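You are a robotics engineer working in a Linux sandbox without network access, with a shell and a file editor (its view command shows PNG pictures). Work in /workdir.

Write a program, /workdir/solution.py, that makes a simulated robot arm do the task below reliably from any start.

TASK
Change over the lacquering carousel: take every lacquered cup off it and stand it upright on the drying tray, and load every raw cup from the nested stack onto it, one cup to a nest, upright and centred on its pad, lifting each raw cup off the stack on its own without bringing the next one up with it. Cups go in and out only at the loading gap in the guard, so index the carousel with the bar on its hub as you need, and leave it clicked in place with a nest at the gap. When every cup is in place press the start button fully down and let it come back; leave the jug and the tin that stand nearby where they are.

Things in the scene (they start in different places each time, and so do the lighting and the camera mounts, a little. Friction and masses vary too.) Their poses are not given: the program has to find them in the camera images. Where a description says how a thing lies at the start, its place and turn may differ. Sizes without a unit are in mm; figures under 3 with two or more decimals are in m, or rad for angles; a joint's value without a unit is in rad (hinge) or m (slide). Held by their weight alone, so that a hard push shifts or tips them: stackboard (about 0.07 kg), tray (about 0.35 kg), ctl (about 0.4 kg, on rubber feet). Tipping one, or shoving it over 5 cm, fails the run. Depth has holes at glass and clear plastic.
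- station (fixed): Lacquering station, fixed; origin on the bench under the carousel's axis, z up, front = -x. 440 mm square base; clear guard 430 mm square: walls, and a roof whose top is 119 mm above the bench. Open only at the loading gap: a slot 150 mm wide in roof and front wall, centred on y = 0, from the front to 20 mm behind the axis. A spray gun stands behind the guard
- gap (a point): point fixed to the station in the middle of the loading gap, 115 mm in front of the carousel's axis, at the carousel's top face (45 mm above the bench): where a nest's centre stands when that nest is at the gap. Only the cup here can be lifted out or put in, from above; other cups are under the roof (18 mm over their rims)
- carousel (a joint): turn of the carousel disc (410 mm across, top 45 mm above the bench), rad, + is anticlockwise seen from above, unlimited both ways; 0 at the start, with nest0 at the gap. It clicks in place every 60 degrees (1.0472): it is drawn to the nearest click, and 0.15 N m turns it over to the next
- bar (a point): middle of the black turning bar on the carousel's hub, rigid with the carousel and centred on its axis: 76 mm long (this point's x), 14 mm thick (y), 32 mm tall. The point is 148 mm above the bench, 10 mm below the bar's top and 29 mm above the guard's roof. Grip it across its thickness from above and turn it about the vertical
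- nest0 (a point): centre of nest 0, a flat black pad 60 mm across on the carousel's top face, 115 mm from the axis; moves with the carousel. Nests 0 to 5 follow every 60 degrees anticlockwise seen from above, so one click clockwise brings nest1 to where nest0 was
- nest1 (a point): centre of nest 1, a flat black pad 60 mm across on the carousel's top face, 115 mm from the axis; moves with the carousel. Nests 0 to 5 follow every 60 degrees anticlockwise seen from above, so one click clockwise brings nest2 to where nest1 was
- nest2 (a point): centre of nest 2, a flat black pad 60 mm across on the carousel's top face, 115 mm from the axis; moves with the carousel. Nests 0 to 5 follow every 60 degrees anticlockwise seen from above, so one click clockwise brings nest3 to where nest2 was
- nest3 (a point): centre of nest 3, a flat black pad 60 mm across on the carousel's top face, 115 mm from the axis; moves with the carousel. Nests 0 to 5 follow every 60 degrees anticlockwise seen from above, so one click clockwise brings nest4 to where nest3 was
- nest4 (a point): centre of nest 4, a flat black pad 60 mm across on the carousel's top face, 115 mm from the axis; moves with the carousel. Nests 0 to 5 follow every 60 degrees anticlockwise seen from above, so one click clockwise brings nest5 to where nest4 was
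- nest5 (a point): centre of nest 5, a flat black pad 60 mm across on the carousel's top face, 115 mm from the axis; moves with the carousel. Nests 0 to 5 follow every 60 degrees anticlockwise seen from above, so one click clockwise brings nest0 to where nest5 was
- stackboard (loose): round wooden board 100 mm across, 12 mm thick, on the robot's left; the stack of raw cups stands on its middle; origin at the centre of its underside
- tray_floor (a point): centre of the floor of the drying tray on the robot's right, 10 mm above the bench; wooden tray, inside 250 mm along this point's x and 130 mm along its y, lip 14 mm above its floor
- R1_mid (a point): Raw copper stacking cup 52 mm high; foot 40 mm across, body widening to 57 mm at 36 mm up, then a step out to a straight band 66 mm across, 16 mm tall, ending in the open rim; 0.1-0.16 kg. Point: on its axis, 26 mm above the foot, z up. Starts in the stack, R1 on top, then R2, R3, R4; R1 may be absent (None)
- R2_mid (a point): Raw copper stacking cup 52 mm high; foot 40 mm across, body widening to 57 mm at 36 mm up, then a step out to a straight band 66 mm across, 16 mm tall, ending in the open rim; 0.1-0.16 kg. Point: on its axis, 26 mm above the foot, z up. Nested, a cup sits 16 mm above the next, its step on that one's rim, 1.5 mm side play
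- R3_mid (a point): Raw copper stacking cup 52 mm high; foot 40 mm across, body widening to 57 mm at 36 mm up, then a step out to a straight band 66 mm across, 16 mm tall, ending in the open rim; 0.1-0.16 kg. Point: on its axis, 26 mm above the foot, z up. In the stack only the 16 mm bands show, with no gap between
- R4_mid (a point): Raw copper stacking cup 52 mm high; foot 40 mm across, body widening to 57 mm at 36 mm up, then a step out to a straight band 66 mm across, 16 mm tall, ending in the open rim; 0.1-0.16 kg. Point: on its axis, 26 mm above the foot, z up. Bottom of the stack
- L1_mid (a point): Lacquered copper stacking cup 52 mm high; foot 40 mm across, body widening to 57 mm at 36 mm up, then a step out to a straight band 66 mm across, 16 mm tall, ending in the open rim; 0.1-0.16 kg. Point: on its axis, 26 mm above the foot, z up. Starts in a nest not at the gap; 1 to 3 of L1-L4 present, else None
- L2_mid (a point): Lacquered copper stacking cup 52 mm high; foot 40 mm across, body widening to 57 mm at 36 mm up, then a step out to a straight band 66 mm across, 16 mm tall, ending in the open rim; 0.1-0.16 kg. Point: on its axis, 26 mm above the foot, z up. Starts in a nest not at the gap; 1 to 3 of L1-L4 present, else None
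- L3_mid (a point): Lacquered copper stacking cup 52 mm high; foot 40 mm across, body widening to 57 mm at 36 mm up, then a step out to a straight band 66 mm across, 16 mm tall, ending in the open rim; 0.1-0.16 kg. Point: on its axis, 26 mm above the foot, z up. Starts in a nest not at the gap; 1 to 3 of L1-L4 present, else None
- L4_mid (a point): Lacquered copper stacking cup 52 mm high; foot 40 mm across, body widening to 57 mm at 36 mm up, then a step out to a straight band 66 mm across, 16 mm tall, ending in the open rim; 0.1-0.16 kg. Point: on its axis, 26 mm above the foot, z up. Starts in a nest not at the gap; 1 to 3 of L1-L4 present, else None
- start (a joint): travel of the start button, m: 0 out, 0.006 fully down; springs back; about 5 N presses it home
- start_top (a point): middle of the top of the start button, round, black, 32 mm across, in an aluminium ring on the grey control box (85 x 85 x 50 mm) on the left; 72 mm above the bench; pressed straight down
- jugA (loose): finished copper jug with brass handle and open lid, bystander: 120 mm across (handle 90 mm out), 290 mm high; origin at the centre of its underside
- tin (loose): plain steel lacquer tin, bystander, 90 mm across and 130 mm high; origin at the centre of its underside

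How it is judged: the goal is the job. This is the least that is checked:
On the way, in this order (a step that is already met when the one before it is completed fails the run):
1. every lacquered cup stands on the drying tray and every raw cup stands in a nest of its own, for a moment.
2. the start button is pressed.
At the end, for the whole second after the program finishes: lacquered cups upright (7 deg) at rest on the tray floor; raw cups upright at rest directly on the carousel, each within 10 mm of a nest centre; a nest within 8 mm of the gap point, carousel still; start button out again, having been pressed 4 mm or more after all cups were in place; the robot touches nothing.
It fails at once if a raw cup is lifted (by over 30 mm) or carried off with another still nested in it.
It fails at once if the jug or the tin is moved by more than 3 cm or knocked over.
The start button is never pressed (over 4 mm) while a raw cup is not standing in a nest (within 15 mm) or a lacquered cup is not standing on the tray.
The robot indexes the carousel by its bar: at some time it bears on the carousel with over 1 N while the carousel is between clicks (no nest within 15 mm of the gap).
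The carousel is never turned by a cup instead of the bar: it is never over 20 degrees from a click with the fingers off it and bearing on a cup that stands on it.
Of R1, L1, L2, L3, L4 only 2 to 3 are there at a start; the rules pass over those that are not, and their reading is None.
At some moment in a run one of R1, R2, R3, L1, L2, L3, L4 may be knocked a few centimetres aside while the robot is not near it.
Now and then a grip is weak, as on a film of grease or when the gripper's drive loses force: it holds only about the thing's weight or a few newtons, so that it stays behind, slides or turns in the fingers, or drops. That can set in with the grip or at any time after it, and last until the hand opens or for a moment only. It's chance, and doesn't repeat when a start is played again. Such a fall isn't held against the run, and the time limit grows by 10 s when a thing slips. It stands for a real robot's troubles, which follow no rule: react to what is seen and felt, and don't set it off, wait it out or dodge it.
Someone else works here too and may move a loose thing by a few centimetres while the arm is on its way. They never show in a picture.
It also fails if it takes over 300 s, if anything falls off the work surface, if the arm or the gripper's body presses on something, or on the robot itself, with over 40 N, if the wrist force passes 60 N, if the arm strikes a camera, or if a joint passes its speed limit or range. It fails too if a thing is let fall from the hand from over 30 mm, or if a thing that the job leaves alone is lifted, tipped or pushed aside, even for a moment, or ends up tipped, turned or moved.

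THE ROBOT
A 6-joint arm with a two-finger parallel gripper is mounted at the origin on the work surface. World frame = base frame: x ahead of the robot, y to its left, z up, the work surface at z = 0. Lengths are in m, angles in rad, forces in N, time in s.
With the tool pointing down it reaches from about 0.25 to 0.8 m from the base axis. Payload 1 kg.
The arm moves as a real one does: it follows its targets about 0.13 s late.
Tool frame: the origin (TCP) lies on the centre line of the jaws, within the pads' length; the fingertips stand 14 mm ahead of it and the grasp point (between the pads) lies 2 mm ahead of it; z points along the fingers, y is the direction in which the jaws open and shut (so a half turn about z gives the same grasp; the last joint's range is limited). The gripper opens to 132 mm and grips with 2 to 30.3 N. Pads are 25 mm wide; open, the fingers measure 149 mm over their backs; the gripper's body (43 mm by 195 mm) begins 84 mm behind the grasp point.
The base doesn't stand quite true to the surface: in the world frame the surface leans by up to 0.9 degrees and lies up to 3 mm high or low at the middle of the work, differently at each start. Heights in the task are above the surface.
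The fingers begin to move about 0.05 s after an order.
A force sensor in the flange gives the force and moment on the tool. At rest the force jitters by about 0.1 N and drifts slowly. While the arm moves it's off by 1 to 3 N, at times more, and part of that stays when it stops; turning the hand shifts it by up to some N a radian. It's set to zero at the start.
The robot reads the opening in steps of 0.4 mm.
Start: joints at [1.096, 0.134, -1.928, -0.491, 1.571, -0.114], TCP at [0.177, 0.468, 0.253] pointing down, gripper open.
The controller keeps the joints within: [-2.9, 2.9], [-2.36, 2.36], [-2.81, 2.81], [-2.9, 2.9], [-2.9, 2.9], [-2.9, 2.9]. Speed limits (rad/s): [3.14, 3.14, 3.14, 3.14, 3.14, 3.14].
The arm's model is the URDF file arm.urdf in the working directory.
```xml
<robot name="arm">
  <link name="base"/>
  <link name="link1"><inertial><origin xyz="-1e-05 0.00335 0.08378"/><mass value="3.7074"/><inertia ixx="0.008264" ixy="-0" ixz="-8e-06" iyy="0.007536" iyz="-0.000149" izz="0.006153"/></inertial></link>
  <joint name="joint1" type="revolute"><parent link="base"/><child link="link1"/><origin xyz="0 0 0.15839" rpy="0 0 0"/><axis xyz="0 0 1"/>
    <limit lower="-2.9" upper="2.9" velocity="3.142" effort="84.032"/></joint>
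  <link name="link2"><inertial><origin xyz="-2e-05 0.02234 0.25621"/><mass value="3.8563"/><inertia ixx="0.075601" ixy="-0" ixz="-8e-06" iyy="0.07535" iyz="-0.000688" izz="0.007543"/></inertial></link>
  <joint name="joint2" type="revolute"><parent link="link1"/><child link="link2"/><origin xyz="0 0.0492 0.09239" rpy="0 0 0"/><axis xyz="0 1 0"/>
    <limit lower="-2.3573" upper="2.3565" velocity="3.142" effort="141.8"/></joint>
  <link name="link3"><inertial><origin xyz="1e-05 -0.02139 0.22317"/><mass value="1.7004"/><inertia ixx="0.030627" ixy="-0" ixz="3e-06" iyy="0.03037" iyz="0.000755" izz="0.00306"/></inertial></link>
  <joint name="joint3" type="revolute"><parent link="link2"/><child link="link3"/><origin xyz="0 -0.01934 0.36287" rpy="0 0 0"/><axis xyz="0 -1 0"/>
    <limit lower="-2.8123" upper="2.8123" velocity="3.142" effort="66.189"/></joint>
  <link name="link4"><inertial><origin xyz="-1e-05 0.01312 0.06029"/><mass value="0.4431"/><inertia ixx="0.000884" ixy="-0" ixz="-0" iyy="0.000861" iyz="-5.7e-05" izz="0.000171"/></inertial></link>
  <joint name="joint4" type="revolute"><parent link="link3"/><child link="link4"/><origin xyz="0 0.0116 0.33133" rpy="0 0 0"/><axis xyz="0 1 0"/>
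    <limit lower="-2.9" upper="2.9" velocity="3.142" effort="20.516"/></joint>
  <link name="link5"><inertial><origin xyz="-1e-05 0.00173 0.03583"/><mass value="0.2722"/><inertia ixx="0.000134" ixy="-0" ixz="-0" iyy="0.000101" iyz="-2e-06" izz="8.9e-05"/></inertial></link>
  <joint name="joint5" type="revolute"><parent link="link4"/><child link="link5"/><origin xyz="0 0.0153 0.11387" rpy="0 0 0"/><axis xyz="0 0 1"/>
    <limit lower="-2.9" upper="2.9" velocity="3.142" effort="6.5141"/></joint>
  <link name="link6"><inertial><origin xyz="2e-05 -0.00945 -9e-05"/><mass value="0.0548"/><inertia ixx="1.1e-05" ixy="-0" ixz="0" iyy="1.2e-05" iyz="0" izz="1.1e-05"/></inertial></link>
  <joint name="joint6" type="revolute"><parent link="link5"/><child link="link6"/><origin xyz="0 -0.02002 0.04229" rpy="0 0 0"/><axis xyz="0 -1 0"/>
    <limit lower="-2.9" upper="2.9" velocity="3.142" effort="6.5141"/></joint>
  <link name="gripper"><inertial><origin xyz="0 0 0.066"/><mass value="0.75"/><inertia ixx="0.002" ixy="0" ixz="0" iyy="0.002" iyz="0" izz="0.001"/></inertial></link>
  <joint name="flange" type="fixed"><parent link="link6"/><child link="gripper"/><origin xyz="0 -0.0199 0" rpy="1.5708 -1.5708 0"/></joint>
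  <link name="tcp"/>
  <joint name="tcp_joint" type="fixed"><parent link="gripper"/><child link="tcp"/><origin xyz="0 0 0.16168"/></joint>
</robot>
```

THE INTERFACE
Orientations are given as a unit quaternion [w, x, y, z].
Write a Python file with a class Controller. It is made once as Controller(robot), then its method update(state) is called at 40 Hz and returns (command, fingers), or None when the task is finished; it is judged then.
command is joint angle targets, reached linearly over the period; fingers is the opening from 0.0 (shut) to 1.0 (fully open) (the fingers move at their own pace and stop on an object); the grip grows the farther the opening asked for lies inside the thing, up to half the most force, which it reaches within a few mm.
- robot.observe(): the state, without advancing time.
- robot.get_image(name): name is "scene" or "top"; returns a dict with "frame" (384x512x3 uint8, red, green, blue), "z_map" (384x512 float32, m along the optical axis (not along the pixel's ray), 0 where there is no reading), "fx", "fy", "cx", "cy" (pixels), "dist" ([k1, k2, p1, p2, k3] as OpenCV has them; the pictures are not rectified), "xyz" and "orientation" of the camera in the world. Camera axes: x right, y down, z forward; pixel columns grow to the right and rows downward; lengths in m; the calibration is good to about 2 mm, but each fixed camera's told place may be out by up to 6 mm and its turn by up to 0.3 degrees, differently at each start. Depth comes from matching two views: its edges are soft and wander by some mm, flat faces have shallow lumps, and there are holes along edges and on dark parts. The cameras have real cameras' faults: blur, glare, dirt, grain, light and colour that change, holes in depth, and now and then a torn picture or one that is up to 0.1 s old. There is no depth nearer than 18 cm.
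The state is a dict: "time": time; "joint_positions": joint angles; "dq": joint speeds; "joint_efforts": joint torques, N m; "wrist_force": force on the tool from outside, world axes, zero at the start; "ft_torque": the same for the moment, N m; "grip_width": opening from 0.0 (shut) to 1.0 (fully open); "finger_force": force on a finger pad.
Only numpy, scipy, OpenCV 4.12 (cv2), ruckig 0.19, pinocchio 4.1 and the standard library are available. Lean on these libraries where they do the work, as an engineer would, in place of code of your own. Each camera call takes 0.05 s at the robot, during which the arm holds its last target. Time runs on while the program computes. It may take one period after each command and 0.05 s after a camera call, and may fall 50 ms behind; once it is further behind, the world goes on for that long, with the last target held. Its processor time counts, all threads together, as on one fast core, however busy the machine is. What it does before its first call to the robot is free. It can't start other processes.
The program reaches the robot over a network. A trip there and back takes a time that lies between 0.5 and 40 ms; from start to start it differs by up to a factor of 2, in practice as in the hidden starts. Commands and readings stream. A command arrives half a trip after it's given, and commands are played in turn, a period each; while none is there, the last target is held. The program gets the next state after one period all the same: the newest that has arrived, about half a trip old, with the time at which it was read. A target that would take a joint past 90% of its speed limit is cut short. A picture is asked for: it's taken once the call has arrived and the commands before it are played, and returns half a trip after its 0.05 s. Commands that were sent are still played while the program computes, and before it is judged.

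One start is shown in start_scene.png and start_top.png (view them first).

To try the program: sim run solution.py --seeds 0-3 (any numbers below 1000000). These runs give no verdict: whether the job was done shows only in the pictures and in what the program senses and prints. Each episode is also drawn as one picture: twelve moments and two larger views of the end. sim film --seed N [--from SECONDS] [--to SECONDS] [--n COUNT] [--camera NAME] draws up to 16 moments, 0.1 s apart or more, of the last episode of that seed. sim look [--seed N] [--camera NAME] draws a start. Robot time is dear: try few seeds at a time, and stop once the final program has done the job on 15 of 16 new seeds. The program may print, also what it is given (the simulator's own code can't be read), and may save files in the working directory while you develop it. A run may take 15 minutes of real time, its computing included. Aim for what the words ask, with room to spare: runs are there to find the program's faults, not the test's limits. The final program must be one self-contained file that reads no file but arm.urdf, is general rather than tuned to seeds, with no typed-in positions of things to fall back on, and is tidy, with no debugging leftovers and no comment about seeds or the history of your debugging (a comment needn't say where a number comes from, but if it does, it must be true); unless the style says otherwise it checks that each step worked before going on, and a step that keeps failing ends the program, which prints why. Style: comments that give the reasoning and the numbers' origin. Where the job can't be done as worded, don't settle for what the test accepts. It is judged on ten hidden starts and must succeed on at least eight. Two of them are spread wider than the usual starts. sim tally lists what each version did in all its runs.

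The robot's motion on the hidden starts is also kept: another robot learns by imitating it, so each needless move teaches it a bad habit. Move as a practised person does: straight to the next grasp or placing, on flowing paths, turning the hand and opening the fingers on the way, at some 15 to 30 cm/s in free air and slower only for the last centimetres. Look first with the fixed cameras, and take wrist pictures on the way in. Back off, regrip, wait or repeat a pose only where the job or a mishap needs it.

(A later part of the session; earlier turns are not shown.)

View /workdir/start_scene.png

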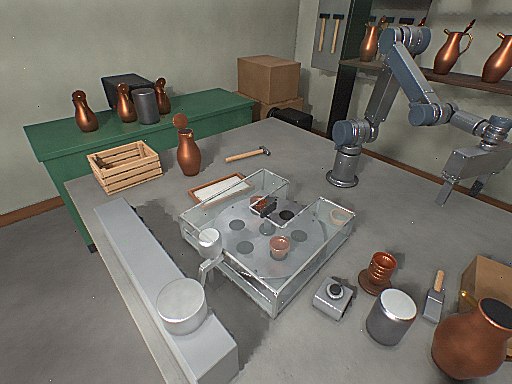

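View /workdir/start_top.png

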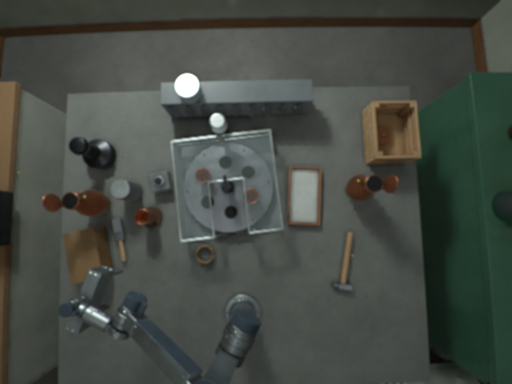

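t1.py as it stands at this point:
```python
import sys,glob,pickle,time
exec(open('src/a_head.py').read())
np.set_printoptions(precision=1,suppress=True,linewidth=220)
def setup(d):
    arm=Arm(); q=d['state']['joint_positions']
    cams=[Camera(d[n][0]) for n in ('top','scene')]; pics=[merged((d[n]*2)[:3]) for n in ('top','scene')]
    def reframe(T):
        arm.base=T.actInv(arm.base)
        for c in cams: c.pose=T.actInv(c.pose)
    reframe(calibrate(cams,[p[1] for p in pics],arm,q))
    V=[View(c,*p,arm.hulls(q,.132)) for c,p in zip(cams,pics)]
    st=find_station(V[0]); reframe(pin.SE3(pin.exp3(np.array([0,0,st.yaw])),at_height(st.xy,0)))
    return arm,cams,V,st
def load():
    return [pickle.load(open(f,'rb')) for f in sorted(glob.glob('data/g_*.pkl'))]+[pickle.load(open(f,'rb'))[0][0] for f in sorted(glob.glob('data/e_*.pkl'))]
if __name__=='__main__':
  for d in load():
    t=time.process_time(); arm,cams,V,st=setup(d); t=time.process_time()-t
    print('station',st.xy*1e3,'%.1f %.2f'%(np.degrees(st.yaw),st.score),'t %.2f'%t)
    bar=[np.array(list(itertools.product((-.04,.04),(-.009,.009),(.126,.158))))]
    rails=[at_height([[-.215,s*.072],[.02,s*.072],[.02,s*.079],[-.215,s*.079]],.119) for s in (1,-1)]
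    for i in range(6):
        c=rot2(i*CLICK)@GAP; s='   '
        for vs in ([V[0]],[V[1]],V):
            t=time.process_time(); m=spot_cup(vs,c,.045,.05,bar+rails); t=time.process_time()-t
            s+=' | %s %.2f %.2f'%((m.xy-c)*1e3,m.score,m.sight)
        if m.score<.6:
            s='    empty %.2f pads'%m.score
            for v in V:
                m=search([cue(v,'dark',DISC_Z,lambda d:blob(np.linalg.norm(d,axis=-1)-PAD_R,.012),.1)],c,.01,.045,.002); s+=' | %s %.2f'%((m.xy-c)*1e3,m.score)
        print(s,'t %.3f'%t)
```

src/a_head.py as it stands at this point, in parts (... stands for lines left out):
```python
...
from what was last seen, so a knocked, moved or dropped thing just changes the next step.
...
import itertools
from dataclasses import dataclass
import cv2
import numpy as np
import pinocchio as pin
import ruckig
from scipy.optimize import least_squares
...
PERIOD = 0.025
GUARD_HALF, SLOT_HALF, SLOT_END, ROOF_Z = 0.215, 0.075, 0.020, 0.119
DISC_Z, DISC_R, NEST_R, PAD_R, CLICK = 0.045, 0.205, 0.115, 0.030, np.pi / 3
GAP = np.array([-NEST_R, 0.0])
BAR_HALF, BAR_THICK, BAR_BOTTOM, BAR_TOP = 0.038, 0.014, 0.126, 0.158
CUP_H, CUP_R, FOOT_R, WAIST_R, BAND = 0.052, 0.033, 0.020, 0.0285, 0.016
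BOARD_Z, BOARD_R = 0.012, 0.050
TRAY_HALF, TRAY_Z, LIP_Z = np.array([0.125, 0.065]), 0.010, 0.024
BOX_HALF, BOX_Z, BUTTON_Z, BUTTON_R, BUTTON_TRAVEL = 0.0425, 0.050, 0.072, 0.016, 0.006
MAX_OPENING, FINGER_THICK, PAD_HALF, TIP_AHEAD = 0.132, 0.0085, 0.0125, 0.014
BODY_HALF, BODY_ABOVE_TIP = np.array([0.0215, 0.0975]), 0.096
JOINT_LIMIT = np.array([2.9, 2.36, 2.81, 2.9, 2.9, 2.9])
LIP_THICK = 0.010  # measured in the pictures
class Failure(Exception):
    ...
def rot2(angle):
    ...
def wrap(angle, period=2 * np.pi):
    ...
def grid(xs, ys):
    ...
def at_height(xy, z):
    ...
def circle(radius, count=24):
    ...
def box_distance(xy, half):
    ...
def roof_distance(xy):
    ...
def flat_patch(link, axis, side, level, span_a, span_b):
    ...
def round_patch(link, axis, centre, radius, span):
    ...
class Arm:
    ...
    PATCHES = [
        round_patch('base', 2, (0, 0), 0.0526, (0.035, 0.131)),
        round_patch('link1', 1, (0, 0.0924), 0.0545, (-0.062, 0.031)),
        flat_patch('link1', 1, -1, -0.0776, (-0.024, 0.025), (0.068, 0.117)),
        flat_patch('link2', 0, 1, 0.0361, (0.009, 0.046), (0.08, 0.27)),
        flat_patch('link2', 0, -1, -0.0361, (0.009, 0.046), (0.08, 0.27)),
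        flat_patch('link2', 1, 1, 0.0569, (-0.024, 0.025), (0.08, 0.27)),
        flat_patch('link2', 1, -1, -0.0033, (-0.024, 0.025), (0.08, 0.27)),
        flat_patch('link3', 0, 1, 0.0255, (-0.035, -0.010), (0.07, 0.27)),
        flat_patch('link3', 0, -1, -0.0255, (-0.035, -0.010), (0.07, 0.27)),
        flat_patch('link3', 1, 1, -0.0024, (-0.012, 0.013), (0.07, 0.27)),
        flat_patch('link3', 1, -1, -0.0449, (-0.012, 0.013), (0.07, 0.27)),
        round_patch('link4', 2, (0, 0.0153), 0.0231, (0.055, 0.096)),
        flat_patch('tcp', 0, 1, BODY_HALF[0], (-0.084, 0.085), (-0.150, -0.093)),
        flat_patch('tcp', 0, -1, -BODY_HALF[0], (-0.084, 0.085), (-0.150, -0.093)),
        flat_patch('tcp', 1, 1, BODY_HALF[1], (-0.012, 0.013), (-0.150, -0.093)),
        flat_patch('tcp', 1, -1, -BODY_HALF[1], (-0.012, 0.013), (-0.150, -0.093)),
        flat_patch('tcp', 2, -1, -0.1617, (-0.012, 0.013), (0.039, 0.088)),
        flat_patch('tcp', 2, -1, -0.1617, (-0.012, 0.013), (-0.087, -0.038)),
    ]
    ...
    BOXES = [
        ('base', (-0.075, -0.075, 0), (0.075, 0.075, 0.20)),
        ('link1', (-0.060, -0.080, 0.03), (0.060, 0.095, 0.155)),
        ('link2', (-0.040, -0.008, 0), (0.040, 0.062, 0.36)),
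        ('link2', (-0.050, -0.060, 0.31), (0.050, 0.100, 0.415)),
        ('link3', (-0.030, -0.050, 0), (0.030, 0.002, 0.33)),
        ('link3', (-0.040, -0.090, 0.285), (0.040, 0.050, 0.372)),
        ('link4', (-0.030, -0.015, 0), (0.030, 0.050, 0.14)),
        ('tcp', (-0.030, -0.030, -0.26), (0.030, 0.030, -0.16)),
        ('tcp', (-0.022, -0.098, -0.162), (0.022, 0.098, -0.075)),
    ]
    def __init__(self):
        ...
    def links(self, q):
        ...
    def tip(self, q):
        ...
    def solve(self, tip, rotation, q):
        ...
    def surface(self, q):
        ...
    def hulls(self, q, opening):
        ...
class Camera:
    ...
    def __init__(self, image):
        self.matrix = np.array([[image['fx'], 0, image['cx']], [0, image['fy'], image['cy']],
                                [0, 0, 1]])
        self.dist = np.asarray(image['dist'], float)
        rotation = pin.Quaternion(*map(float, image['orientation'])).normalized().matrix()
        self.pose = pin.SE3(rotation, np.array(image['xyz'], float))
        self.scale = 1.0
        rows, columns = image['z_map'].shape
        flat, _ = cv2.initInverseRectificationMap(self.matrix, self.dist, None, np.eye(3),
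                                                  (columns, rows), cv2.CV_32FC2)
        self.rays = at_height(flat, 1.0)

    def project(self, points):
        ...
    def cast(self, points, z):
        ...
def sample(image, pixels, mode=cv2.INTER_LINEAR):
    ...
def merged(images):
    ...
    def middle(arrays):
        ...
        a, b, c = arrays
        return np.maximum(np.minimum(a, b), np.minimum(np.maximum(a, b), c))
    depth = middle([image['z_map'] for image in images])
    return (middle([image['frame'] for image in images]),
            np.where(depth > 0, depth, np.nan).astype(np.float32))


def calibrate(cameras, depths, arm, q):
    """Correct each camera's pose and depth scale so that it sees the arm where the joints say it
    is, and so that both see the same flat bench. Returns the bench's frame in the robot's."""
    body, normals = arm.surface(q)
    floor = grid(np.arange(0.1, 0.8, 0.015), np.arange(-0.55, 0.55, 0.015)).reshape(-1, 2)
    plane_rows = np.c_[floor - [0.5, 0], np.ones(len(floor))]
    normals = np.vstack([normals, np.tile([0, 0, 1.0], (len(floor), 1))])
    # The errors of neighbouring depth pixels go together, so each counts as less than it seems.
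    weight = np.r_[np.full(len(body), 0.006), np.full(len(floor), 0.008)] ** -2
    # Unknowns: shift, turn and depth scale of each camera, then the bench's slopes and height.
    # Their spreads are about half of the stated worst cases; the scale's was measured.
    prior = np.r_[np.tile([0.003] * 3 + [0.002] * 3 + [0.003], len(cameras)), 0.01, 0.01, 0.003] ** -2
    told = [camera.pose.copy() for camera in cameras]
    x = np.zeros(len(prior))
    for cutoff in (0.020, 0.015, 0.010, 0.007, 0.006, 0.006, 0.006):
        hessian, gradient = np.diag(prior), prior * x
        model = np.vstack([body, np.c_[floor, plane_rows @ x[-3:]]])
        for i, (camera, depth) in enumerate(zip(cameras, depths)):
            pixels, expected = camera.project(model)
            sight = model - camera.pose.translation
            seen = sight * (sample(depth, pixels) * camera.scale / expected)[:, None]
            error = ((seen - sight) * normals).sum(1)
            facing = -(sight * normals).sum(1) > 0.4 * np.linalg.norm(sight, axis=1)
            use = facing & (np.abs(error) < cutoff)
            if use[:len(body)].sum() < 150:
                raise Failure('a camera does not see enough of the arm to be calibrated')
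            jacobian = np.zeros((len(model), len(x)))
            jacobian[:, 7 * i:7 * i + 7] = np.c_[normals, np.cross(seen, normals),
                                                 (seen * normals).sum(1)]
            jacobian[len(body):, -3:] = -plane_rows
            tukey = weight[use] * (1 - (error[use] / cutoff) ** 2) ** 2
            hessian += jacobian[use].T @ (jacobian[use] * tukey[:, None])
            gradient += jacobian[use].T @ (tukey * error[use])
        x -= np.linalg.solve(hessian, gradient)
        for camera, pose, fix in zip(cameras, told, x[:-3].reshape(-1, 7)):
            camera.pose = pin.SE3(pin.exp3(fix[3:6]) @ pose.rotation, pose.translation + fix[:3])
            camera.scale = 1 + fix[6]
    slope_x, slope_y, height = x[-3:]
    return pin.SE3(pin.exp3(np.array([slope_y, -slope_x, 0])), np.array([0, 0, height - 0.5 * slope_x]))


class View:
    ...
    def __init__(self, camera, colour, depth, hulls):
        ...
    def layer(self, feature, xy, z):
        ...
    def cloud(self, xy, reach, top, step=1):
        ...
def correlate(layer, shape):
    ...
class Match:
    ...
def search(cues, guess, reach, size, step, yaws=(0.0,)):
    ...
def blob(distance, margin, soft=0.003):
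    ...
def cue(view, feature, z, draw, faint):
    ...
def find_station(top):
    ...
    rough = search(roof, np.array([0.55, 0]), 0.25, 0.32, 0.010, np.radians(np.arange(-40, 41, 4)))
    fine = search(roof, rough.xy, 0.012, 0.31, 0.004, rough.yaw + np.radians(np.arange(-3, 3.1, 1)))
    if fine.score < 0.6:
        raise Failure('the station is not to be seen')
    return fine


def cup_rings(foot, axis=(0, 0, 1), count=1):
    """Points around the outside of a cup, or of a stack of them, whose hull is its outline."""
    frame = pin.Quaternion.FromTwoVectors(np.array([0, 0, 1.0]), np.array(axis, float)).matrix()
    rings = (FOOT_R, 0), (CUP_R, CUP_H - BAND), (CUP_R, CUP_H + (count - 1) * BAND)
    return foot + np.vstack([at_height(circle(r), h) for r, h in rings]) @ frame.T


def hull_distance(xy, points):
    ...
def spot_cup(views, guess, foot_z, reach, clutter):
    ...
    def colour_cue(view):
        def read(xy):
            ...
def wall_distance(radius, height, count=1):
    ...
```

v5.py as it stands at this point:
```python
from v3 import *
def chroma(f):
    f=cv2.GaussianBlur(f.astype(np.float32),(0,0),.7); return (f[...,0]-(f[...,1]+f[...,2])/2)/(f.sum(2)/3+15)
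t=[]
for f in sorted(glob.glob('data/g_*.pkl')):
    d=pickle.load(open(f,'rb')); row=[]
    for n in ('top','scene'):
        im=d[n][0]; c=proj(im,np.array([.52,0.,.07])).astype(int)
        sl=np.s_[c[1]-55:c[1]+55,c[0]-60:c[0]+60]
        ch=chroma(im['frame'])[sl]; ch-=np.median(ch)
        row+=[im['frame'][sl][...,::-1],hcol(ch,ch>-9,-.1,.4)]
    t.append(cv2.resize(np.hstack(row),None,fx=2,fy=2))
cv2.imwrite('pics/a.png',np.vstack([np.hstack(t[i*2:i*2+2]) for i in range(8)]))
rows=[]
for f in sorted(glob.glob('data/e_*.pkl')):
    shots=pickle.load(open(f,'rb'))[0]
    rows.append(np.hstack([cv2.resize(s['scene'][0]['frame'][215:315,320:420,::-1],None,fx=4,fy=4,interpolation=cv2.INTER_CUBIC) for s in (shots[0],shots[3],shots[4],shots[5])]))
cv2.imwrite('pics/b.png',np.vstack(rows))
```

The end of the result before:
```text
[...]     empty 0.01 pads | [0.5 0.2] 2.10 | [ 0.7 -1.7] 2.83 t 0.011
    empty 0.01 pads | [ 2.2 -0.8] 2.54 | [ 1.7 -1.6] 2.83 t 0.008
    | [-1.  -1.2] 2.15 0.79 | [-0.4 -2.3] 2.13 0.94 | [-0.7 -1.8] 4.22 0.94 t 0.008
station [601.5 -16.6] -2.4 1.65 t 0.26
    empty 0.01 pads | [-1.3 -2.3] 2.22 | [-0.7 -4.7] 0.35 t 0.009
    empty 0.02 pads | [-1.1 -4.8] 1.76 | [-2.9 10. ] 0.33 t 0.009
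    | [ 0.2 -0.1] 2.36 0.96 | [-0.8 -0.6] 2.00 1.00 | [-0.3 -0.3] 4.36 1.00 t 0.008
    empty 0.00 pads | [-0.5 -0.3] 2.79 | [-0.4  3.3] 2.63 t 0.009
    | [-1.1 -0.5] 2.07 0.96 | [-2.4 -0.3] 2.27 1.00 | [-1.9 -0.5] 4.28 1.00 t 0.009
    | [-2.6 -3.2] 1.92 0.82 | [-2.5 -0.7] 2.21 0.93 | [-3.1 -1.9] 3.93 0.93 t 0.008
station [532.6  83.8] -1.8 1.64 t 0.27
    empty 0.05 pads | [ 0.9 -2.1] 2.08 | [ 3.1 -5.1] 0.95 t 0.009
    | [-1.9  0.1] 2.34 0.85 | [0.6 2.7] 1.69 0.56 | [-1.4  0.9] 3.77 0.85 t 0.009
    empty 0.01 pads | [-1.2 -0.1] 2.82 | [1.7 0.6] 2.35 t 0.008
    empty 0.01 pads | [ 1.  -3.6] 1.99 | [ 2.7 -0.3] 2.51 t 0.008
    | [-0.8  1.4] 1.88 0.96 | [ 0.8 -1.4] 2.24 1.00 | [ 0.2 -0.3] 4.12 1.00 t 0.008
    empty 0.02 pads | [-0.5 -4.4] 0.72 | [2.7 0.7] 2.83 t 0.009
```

```bash
cd /workdir; python3 - <<'E'
s=open('src/a_head.py').read()
s=s.replace("""        self.pose = pin.SE3(rotation, np.array(image['xyz'], float))
        self.scale = 1.0
""","""        self.told = pin.SE3(rotation, np.array(image['xyz'], float))
        self.pose, self.scale = self.told, 1.0
""")
s=s.replace('''def calibrate(cameras, depths, arm, q):
    """Correct each camera's pose and depth scale so that it sees the arm where the joints say it
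    is, and so that both see the same flat bench. Returns the bench's frame in the robot's."""
    body, normals = arm.surface(q)
''','''def calibrate(cameras, depths, arm, q, tie=None):
    """Correct each camera's pose and depth scale so that it sees the arm where the joints say it
    is, and so that both see the same flat bench. `tie` is one far point as each camera saw it, in
    its own axes. Leaves arm and cameras in the robot's frame and returns the bench's frame."""
    arm.base = pin.SE3.Identity()
    for camera in cameras:
        camera.pose, camera.scale = camera.told, 1.0
    body, normals = arm.surface(q)
''')
s=s.replace("    told = [camera.pose.copy() for camera in cameras]\n","")
s=s.replace('''        x -= np.linalg.solve(hessian, gradient)
        for camera, pose, fix in zip(cameras, told, x[:-3].reshape(-1, 7)):
            camera.pose = pin.SE3(pin.exp3(fix[3:6]) @ pose.rotation, pose.translation + fix[:3])
''','''        if tie is not None:
            error, jacobian = np.zeros(2), np.zeros((2, len(x)))
            for i, (camera, point, sign) in enumerate(zip(cameras, tie, (1, -1))):
                error += sign * camera.pose.act(point)[:2]
                lever = pin.skew(camera.pose.rotation @ point)
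                jacobian[:, 7 * i:7 * i + 6] = sign * np.c_[np.eye(3), -lever][:2]
            hessian += jacobian.T @ jacobian / 0.001 ** 2
            gradient += jacobian.T @ error / 0.001 ** 2
        x -= np.linalg.solve(hessian, gradient)
        for camera, fix in zip(cameras, x[:-3].reshape(-1, 7)):
            camera.pose = pin.SE3(pin.exp3(fix[3:6]) @ camera.told.rotation,
                                  camera.told.translation + fix[:3])
''')
s=s.replace('''def cup_rings(''','''def find_pads(view):
    """The middle of the ring of black pads, looked for near the station's origin."""
    def pads(d):
        return blob(np.min([np.linalg.norm(d - nest, axis=-1) for nest in circle(NEST_R, 6)], 0)
                    - PAD_R, 0.012)
    return search([cue(view, 'dark', DISC_Z, pads, 0.1)], np.zeros(2), 0.012, 0.16, 0.003)


def find_tray(views, guess, reach, yaws, step):
    """The tray is a rectangle of wooden lip around a pale floor, and both stand off the bench."""
    def lip(d):
        return blob(np.abs(box_distance(d, TRAY_HALF + LIP_THICK / 2)) - LIP_THICK / 2, 0.014, 0.004)

    def relief(d):
        out = box_distance(d, TRAY_HALF + LIP_THICK)
        return np.where(out > -0.035, (blob(out, 0.020, 0.005) + np.nan_to_num(lip(d))) / 2, np.nan)

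    def low(view):  # cups on the tray and tall things beside it are left out
        def read(xy):
            height = view.layer('height', xy, LIP_Z - 0.008)
            return np.where(height < LIP_Z + 0.006, height, np.nan)
        return read
    cues = [cue(view, 'red', LIP_Z, lip, 0.04) for view in views] + [(low(views[0]), relief, 0.008)]
    return search(cues, guess, reach, 0.17, step, yaws)


def find_button(views, guess, reach, step):
    """A dark disc in a bright ring, on a step 22 mm high, on a box 50 mm high."""
    def relief(d):
        r = np.linalg.norm(d, axis=-1)
        box = np.where(r < BOX_HALF - 0.006, BOX_Z, np.where((r > 0.064) & (r < 0.074), 0, np.nan))
        return (box + (BUTTON_Z - BOX_Z) * blob(r - BUTTON_R - 0.004, 1.0, 0.005)) / BUTTON_Z

    def cap(d):
        return blob(np.linalg.norm(d, axis=-1) - BUTTON_R, 0.008)

    def fit(view):  # anything of another height than the box would have there is no evidence
        def read(xy):
            height = view.layer('height', xy, BOX_Z + 0.010)
            return np.where(height < BUTTON_Z + 0.008, height, 0 * height)
        return read
    cues = [cue(view, 'dark', BUTTON_Z, cap, 0.4) for view in views] + [(fit(views[0]), relief, 0.05)]
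    return search(cues, guess, reach, 0.076, step)


def cup_rings(''')
s+='''

def fit_cup(points, guess, foot_z, count, reach):
    """Fit an upright cup, or a stack, to depth points. Returns its place and the points on it."""
    height = points[:, 2] - foot_z
    points = points[(height > 0.016) & (height < CUP_H + (count - 1) * BAND + 0.004)
                    & (np.linalg.norm(points[:, :2] - guess, axis=1) < reach + CUP_R + 0.01)]
    if len(points) < 30:
        return guess, points[:0]

    def misfit(xy, some=points):
        radius = np.linalg.norm(some[:, :2] - xy[..., None, :], axis=-1)
        return wall_distance(radius, some[:, 2] - foot_z, count)
    steps = np.arange(-reach, reach + 1e-6, 0.007)
    places = guess + grid(steps, steps).reshape(-1, 2)
    rough = places[np.minimum(misfit(places, points[::len(points) // 100 + 1]), 0.008).sum(1).argmin()]
    xy = least_squares(misfit, rough, loss='cauchy', f_scale=0.003, x_scale=0.01, max_nfev=12).x
    return xy, points[misfit(xy) < 0.005]
'''
open('src/a_head.py','w').write(s)
E
cat > t1.py <<'E'
import sys,glob,pickle,time
exec(open('src/a_head.py').read())
np.set_printoptions(precision=1,suppress=True,linewidth=220)
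def setup(d):
    arm=Arm(); q=d['state']['joint_positions']
    cams=[Camera(d[n][0]) for n in ('top','scene')]; pics=[merged((d[n]*2)[:3]) for n in ('top','scene')]
    def reframe(T):
        arm.base=T.actInv(arm.base)
        for c in cams: c.pose=T.actInv(c.pose)
    tie=None
    for k in range(2):
        reframe(calibrate(cams,[p[1] for p in pics],arm,q,tie))
        V=[View(c,*p,arm.hulls(q,.132)) for c,p in zip(cams,pics)]
        st=find_station(V[0]); reframe(pin.SE3(pin.exp3(np.array([0,0,st.yaw])),at_height(st.xy,0)))
        m=find_pads(V[1]); print('pads',m.xy*1e3,'%.2f'%m.score,st.xy*1e3,end=' ')
        tie=[c.pose.actInv(at_height(p,DISC_Z)) for c,p in zip(cams,([0,0],m.xy))]
    print()
    return arm,cams,V,st
def load():
    return [pickle.load(open(f,'rb')) for f in sorted(glob.glob('data/g_*.pkl'))]+[pickle.load(open(f,'rb'))[0][0] for f in sorted(glob.glob('data/e_*.pkl'))]
def T(f,*a):
    t=time.process_time(); r=f(*a); return r,(time.process_time()-t)*1e3
if __name__=='__main__':
  tiles=[]
  for d in load():
    arm,cams,V,st=setup(d)
    m,t=T(find_tray,V,np.array([-.05,-.42]),np.array([.3,.2]),np.radians(np.arange(-40,41,5)),.007); s='  tray %s %.0f %.2f %dms'%(m.xy*1e3,np.degrees(m.yaw),m.score,t)
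    for vs in (V[:1],V):
        tr,t=T(find_tray,vs,m.xy,.05,m.yaw+np.radians([-4,0,4]),.004); s+=' | %s %.1f %.2f %dms'%(tr.xy*1e3,np.degrees(tr.yaw),tr.score,t)
    print(s)
    m,t=T(find_button,V,np.array([-.05,.42]),np.array([.35,.22]),.004); s='  button %s %.2f %dms'%(m.xy*1e3,m.score,t)
    for vs in (V[:1],V[1:],V):
        b,t=T(find_button,vs,m.xy,.04,.002); s+=' | %s %.2f %dms'%(b.xy*1e3,b.score,t)
    print(s)
    # stack: coarse
    def ring(dd): return blob(np.linalg.norm(dd,axis=-1)-CUP_R-.003,.025,.005)
    def rd(xy):
        h=V[0].layer('height',xy,.1); return np.where(h<.122,h,0*h)
    m=search([(rd,ring,.05)]+[cue(v,'red',.09,ring,.3) for v in V],np.array([-.1,.42]),np.array([.3,.22]),.065,.005); s='  stack %s %.2f'%(m.xy*1e3,m.score)
    for v in V:
        P=v.cloud(m.xy,.09,.15); near=P[np.linalg.norm(P[:,:2]-m.xy,axis=1)<.042]; h=np.percentile(near[:,2],93); n=int(round((h-.064)/.016))+1
        (xy,on),t=T(fit_cup,P,m.xy,.012,n,.042); s+=' | h %.1f n %d %s %d %dms'%(h*1e3,n,xy*1e3,len(on),t)
    print(s)
    g=grid(np.arange(-.45,.35,.003),np.arange(-.7,.7,.003)); px,_=cams[0].project(at_height(g,.024)); im=cv2.remap(V[0].colour,px,None,1)[...,::-1].copy()
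    def pp(p,z): return tuple(((cams[0].cast(at_height(p,z),.024)-g[0,0])/.003).round().astype(int))
    cv2.polylines(im,[np.array([pp(tr.xy+rot2(tr.yaw)@(TRAY_HALF*k),.024) for k in ([1,1],[1,-1],[-1,-1],[-1,1])])],True,(0,255,0))
    cv2.circle(im,pp(b.xy,.072),6,(0,0,255)); cv2.circle(im,pp(xy,h),11,(255,255,0)); tiles.append(im)
  tiles+=[tiles[0]*0]*2
  cv2.imwrite('pics/a.png',np.vstack([np.hstack(tiles[i*7:i*7+7]) for i in range(3)]))
E
export OMP_NUM_THREADS=1 OPENBLAS_NUM_THREADS=1; python3 t1.py
```

View /workdir/pics/a.png

```text
pads [-0.7 -1. ] 0.13 [548.7 -38. ] pads [-0.5 -0.6] 0.13 [548.7 -38.3] 
  tray [  -3.6 -349.6] 1 2.03 130ms | [  -4.4 -349.2] 0.9 2.82 45ms | [  -4.3 -349.1] 0.9 2.87 71ms
  button [ 37.9 303.4] 5.30 21ms | [ 33.3 300.2] 4.33 15ms | [ 40.4 304. ] 3.85 15ms | [ 34.6 300.8] 4.88 25ms
  stack [-53.4 418.4] 3.86 | h 80.5 n 2 [-46.5 418.7] 115 9ms | h 87.2 n 2 [-50.1 424.9] 446 15ms
pads [2.5 1.5] 0.30 [552.8   3.9] pads [1.2 0.8] 0.30 [553.5   4.4] 
  tray [ -24.  -406.5] 7 1.21 104ms | [ -26.  -406.5] 7.0 1.88 41ms | [ -25.7 -406.4] 7.0 1.93 47ms
  button [-25.1 410.7] 4.30 15ms | [-29.8 407.9] 3.01 11ms | [-21.5 410.7] 3.73 11ms | [-23.6 410.2] 4.04 16ms
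  stack [-149.1  461. ] 2.48 | h 95.8 n 3 [-149.8  463.5] 153 6ms | h 103.7 n 3 [-146.1  463.4] 502 6ms
pads [1.6 0.5] 0.30 [591.1 -25.6] pads [ 0.9 -0.4] 0.31 [591.4 -24.8] 
  tray [ -42.9 -453.9] 11 2.49 96ms | [ -43.3 -453.6] 10.8 3.00 37ms | [ -43.1 -453.3] 10.8 3.09 51ms
  button [ -7.8 375.2] 4.82 18ms | [-11.5 374.4] 4.00 13ms | [ -5.4 375.5] 4.27 12ms | [ -8.1 374.9] 4.61 18ms
  stack [-199.2  295. ] 4.34 | h 92.5 n 3 [-200.1  295.9] 145 9ms | h 102.4 n 3 [-195.4  296.9] 363 8ms
pads [-0.4  5.4] 0.21 [569.8   0. ] pads [-0.1  2.3] 0.21 [569.1   2.1] 
  tray [ -80.  -466.2] -1 1.91 94ms | [ -81.1 -465.9] -0.7 3.09 33ms | [ -81.1 -465.8] -0.7 3.09 46ms
  button [-79.9 355.3] 4.62 17ms | [-87.4 352.4] 4.04 14ms | [-78.2 355.2] 3.51 12ms | [-86.8 353. ] 4.50 16ms
  stack [-245.   308.3] 3.48 | h 92.8 n 3 [-245.1  308.9] 156 6ms | h 102.3 n 3 [-244.6  310.7] 319 6ms
pads [3.6 3.3] 0.21 [594.6   6.5] pads [1.8 1.3] 0.20 [595.4   8.6] 
  tray [-131.1 -482.3] 5 1.96 90ms | [-131.  -481.2] 4.6 2.62 33ms | [-131.  -481.2] 4.6 2.62 45ms
  button [-41.2 376.5] 4.80 14ms | [-43.8 375.4] 3.69 11ms | [-38.6 377.1] 4.15 11ms | [-40.4 376.4] 4.64 18ms
  stack [-275.8  293.6] 4.72 | h 77.6 n 2 [-276.6  294.3] 152 6ms | h 86.3 n 2 [-275.9  298.7] 249 6ms
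pads [0.2 1.5] 0.18 [ 527.7 -117.7] pads [-0.4  0.7] 0.18 [ 527.7 -117.1] 
  tray [-125.8 -337.7] 0 1.84 123ms | [-125.4 -337.9] 0.5 2.64 43ms | [-125.3 -337.8] 0.5 2.65 62ms
  button [-81.7 412.6] 4.87 19ms | [-87.9 409.4] 4.39 14ms | [-79.4 413.3] 3.64 10ms | [-87.  409.7] 4.77 16ms
  stack [-182.3  491.4] 4.07 | h 80.8 n 2 [-182.3  494. ] 140 7ms | h 87.9 n 2 [-178.   496.8] 311 8ms
pads [4.5 4.6] 0.14 [598.1 -47.5] pads [2.3 3. ] 0.14 [598.4 -46. ] 
  tray [-101.5 -412.9] -0 2.08 88ms | [-101.9 -412.2] -0.5 2.77 35ms | [-101.8 -412.2] -0.5 2.77 51ms
  button [-78.7 386.4] 4.11 15ms | [-80.8 381.9] 3.15 11ms | [-75.9 386.8] 3.50 12ms | [-78.2 385.6] 3.80 18ms
  stack [-241.2  396.6] 4.07 | h 96.3 n 3 [-244.6  398.3] 142 9ms | h 102.2 n 3 [-241.4  400.4] 350 6ms
pads [1.5 3.5] 0.23 [598.3  22.6] pads [0.8 0.7] 0.23 [598.6  24.8] 
  tray [ -97.2 -371.1] 5 2.44 103ms | [ -97.1 -371. ] 5.1 3.10 31ms | [ -97. -371.] 5.1 3.12 47ms
  button [ -2. 299.] 5.17 13ms | [ -7.5 296.7] 4.50 10ms | [  1.7 300.5] 4.16 11ms | [ -6.5 297.4] 4.89 16ms
  stack [-187.3  359.2] 3.44 | h 94.8 n 3 [-187.   361.9] 157 7ms | h 103.9 n 3 [-186.7  366.6] 357 5ms
pads [ 0.4 -0.3] 0.18 [537.   66.5] pads [ 0.2 -0.1] 0.18 [537.1  66.4] 
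  tray [ -26.4 -478. ] -5 2.25 83ms | [ -26.7 -478.5] -5.6 3.30 30ms | [ -26.4 -478.3] -5.6 3.43 44ms
  button [ 64.6 335.9] 4.41 14ms | [ 58.7 336.8] 3.41 10ms | [ 66.7 336.3] 3.90 10ms | [ 64.3 336. ] 3.97 16ms
  stack [-91.  384.8] 4.20 | h 80.2 n 2 [-90.8 388.3] 168 6ms | h 87.5 n 2 [-86.2 390.7] 389 8ms
pads [0.9 2.1] 0.40 [567.   80.5] pads [0.6 1.1] 0.39 [566.9  81.1] 
  tray [  -1.4 -344.4] 0 2.41 90ms | [  -1.8 -344.9] 0.1 3.34 33ms | [  -1.7 -344.8] 0.1 3.38 56ms
  button [-35.3 305.1] 4.38 17ms | [-37.2 303.8] 4.01 13ms | [-30.6 307.3] 3.97 11ms | [-35.8 304.7] 4.55 18ms
  stack [-159.6  353.5] 3.42 | h 94.2 n 3 [-155.1  353. ] 173 6ms | h 103.9 n 3 [-155.6  354.5] 454 8ms
pads [0.4 0.8] 0.18 [602.5  34.2] pads [0.2 0.4] 0.18 [602.5  34.5] 
  tray [-193.4 -375.6] -11 1.95 146ms | [-193.7 -374.9] -10.8 3.36 45ms | [-193.6 -374.8] -10.8 3.38 66ms
  button [-26.3 321.9] 4.46 23ms | [-32.2 317.9] 3.37 17ms | [-25. 321.] 3.54 17ms | [-26.1 320.9] 4.03 24ms
  stack [-168.8  382. ] 3.50 | h 94.2 n 3 [-170.4  381.8] 168 10ms | h 102.6 n 3 [-166.3  384.5] 431 11ms
pads [0.7 1.6] 0.22 [591.1  50.6] pads [0.5 0.7] 0.22 [591.1  51.3] 
  tray [-264.2 -336.7] -10 2.37 135ms | [-263.9 -337. ] -9.6 3.22 45ms | [-263.8 -336.9] -9.6 3.28 48ms
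  button [ 22.6 302.1] 2.89 18ms | [ 21.5 302.5] 3.33 13ms | [ 29.6 306.2] 3.47 13ms | [ 21.5 302.6] 3.35 17ms
  stack [-156.1  383.9] 3.94 | h 78.9 n 2 [-159.1  388.6] 136 11ms | h 88.5 n 3 [-155.9  392.6] 515 9ms
pads [0.8 2.2] 0.30 [604.5   2.7] pads [0.7 0.3] 0.31 [604.2   4.2] 
  tray [-108.4 -413.9] -7 1.78 85ms | [-108.9 -413.9] -6.9 2.72 30ms | [-108.7 -413.8] -6.9 2.76 46ms
  button [-54.2 327.5] 4.68 15ms | [-57.9 325. ] 4.20 11ms | [-49.3 327.6] 3.25 11ms | [-57.6 325.4] 4.70 17ms
  stack [-45.  463.5] 3.98 | h 81.9 n 2 [-45.6 462.5] 151 5ms | h 88.5 n 3 [-44.5 468.5] 614 7ms
pads [-0.9  2.1] 0.23 [558.8  56.7] pads [-0.3  0.7] 0.23 [558.4  57.8] 
  tray [ -58.8 -353.1] 8 1.56 120ms | [ -59.8 -353.4] 7.8 2.86 37ms | [ -59.7 -353.3] 7.8 2.92 50ms
  button [  5.4 297.4] 4.83 15ms | [  2.2 295.4] 4.72 12ms | [  9.8 298.1] 3.76 13ms | [  2.8 295.7] 4.91 18ms
  stack [-169.   310.2] 3.96 | h 92.8 n 3 [-164.4  307.7] 149 7ms | h 102.7 n 3 [-167.3  311.9] 389 6ms
pads [ 2.2 -1.7] 0.14 [ 562.7 -108.3] pads [ 1.1 -0.4] 0.14 [ 563.4 -109.4] 
  tray [ -42.3 -371.6] 3 1.98 89ms | [ -42.5 -371.7] 2.9 2.97 34ms | [ -42.4 -371.6] 2.9 3.00 51ms
  button [-39.  382.3] 4.70 18ms | [-42.8 376.6] 4.15 11ms | [-36.8 382.4] 3.75 11ms | [-42.7 377. ] 4.50 16ms
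  stack [-211.3  356.1] 4.87 | h 77.5 n 2 [-207.1  359.2] 117 8ms | h 85.3 n 2 [-212.4  366.5] 257 7ms
pads [ 0.2 -0.9] 0.22 [527. 113.] pads [ 0.  -0.5] 0.22 [527.2 112.7] 
  tray [  10.1 -408. ] 6 1.64 93ms | [   9.  -408.6] 6.4 2.71 34ms | [   9.1 -408.4] 6.3 2.76 52ms
  button [ 30.2 315.2] 4.89 19ms | [ 23.2 311. ] 3.88 12ms | [ 32.4 316.1] 3.97 12ms | [ 30.7 315.1] 4.37 18ms
  stack [-92.5 317. ] 4.09 | h 77.9 n 2 [-94.5 319.9] 143 7ms | h 86.8 n 2 [-86.5 326.4] 377 7ms
pads [ 1.6 -1. ] 0.21 [576.5 -32.9] pads [ 0.6 -0.3] 0.21 [576.9 -33.5] 
  tray [-139.1 -451.4] 8 1.38 100ms | [-140.  -451.2] 8.5 2.14 35ms | [-139.9 -451. ] 8.5 2.20 59ms
  button [-109.1  323.3] 4.71 21ms | [-111.5  320.7] 3.94 14ms | [-105.6  324. ] 3.30 14ms | [-110.4  321.3] 4.39 23ms
  stack [-246.4  369.9] 4.07 | h 76.9 n 2 [-252.6  374.6] 116 12ms | h 86.8 n 2 [-245.   375.7] 287 8ms
pads [0.9 5.3] 0.13 [601.5 -16.6] pads [0.5 1.3] 0.13 [601.1 -13.7] 
  tray [-118.8 -467.9] 4 1.79 134ms | [-118.7 -467.5] 4.2 2.50 50ms | [-118.6 -467.3] 4.2 2.52 71ms
  button [-12.  379.4] 4.50 28ms | [-16.  377.4] 3.81 16ms | [ -9.5 379.7] 3.82 17ms | [-12.5 379.1] 4.34 26ms
  stack [-193.6  371.5] 3.52 | h 80.1 n 2 [-190.   374.6] 128 12ms | h 87.4 n 2 [-192.5  377.7] 355 13ms
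pads [ 3.4 -0.5] 0.14 [532.6  83.8] pads [1.8 0.1] 0.13 [533.4  83.4] 
  tray [ -70.7 -497.4] 4 1.89 146ms | [ -70.7 -497.3] 3.5 2.54 43ms | [ -70.7 -497.3] 3.5 2.54 65ms
  button [-39.2 322.4] 4.92 24ms | [-45.5 319.4] 4.32 16ms | [-37.1 322.9] 4.01 16ms | [-44.6 319.9] 4.80 22ms
  stack [-184.8  344.8] 3.73 | h 79.9 n 2 [-187.1  349.3] 162 9ms | h 87.0 n 2 [-183.9  352.9] 324 9ms
```

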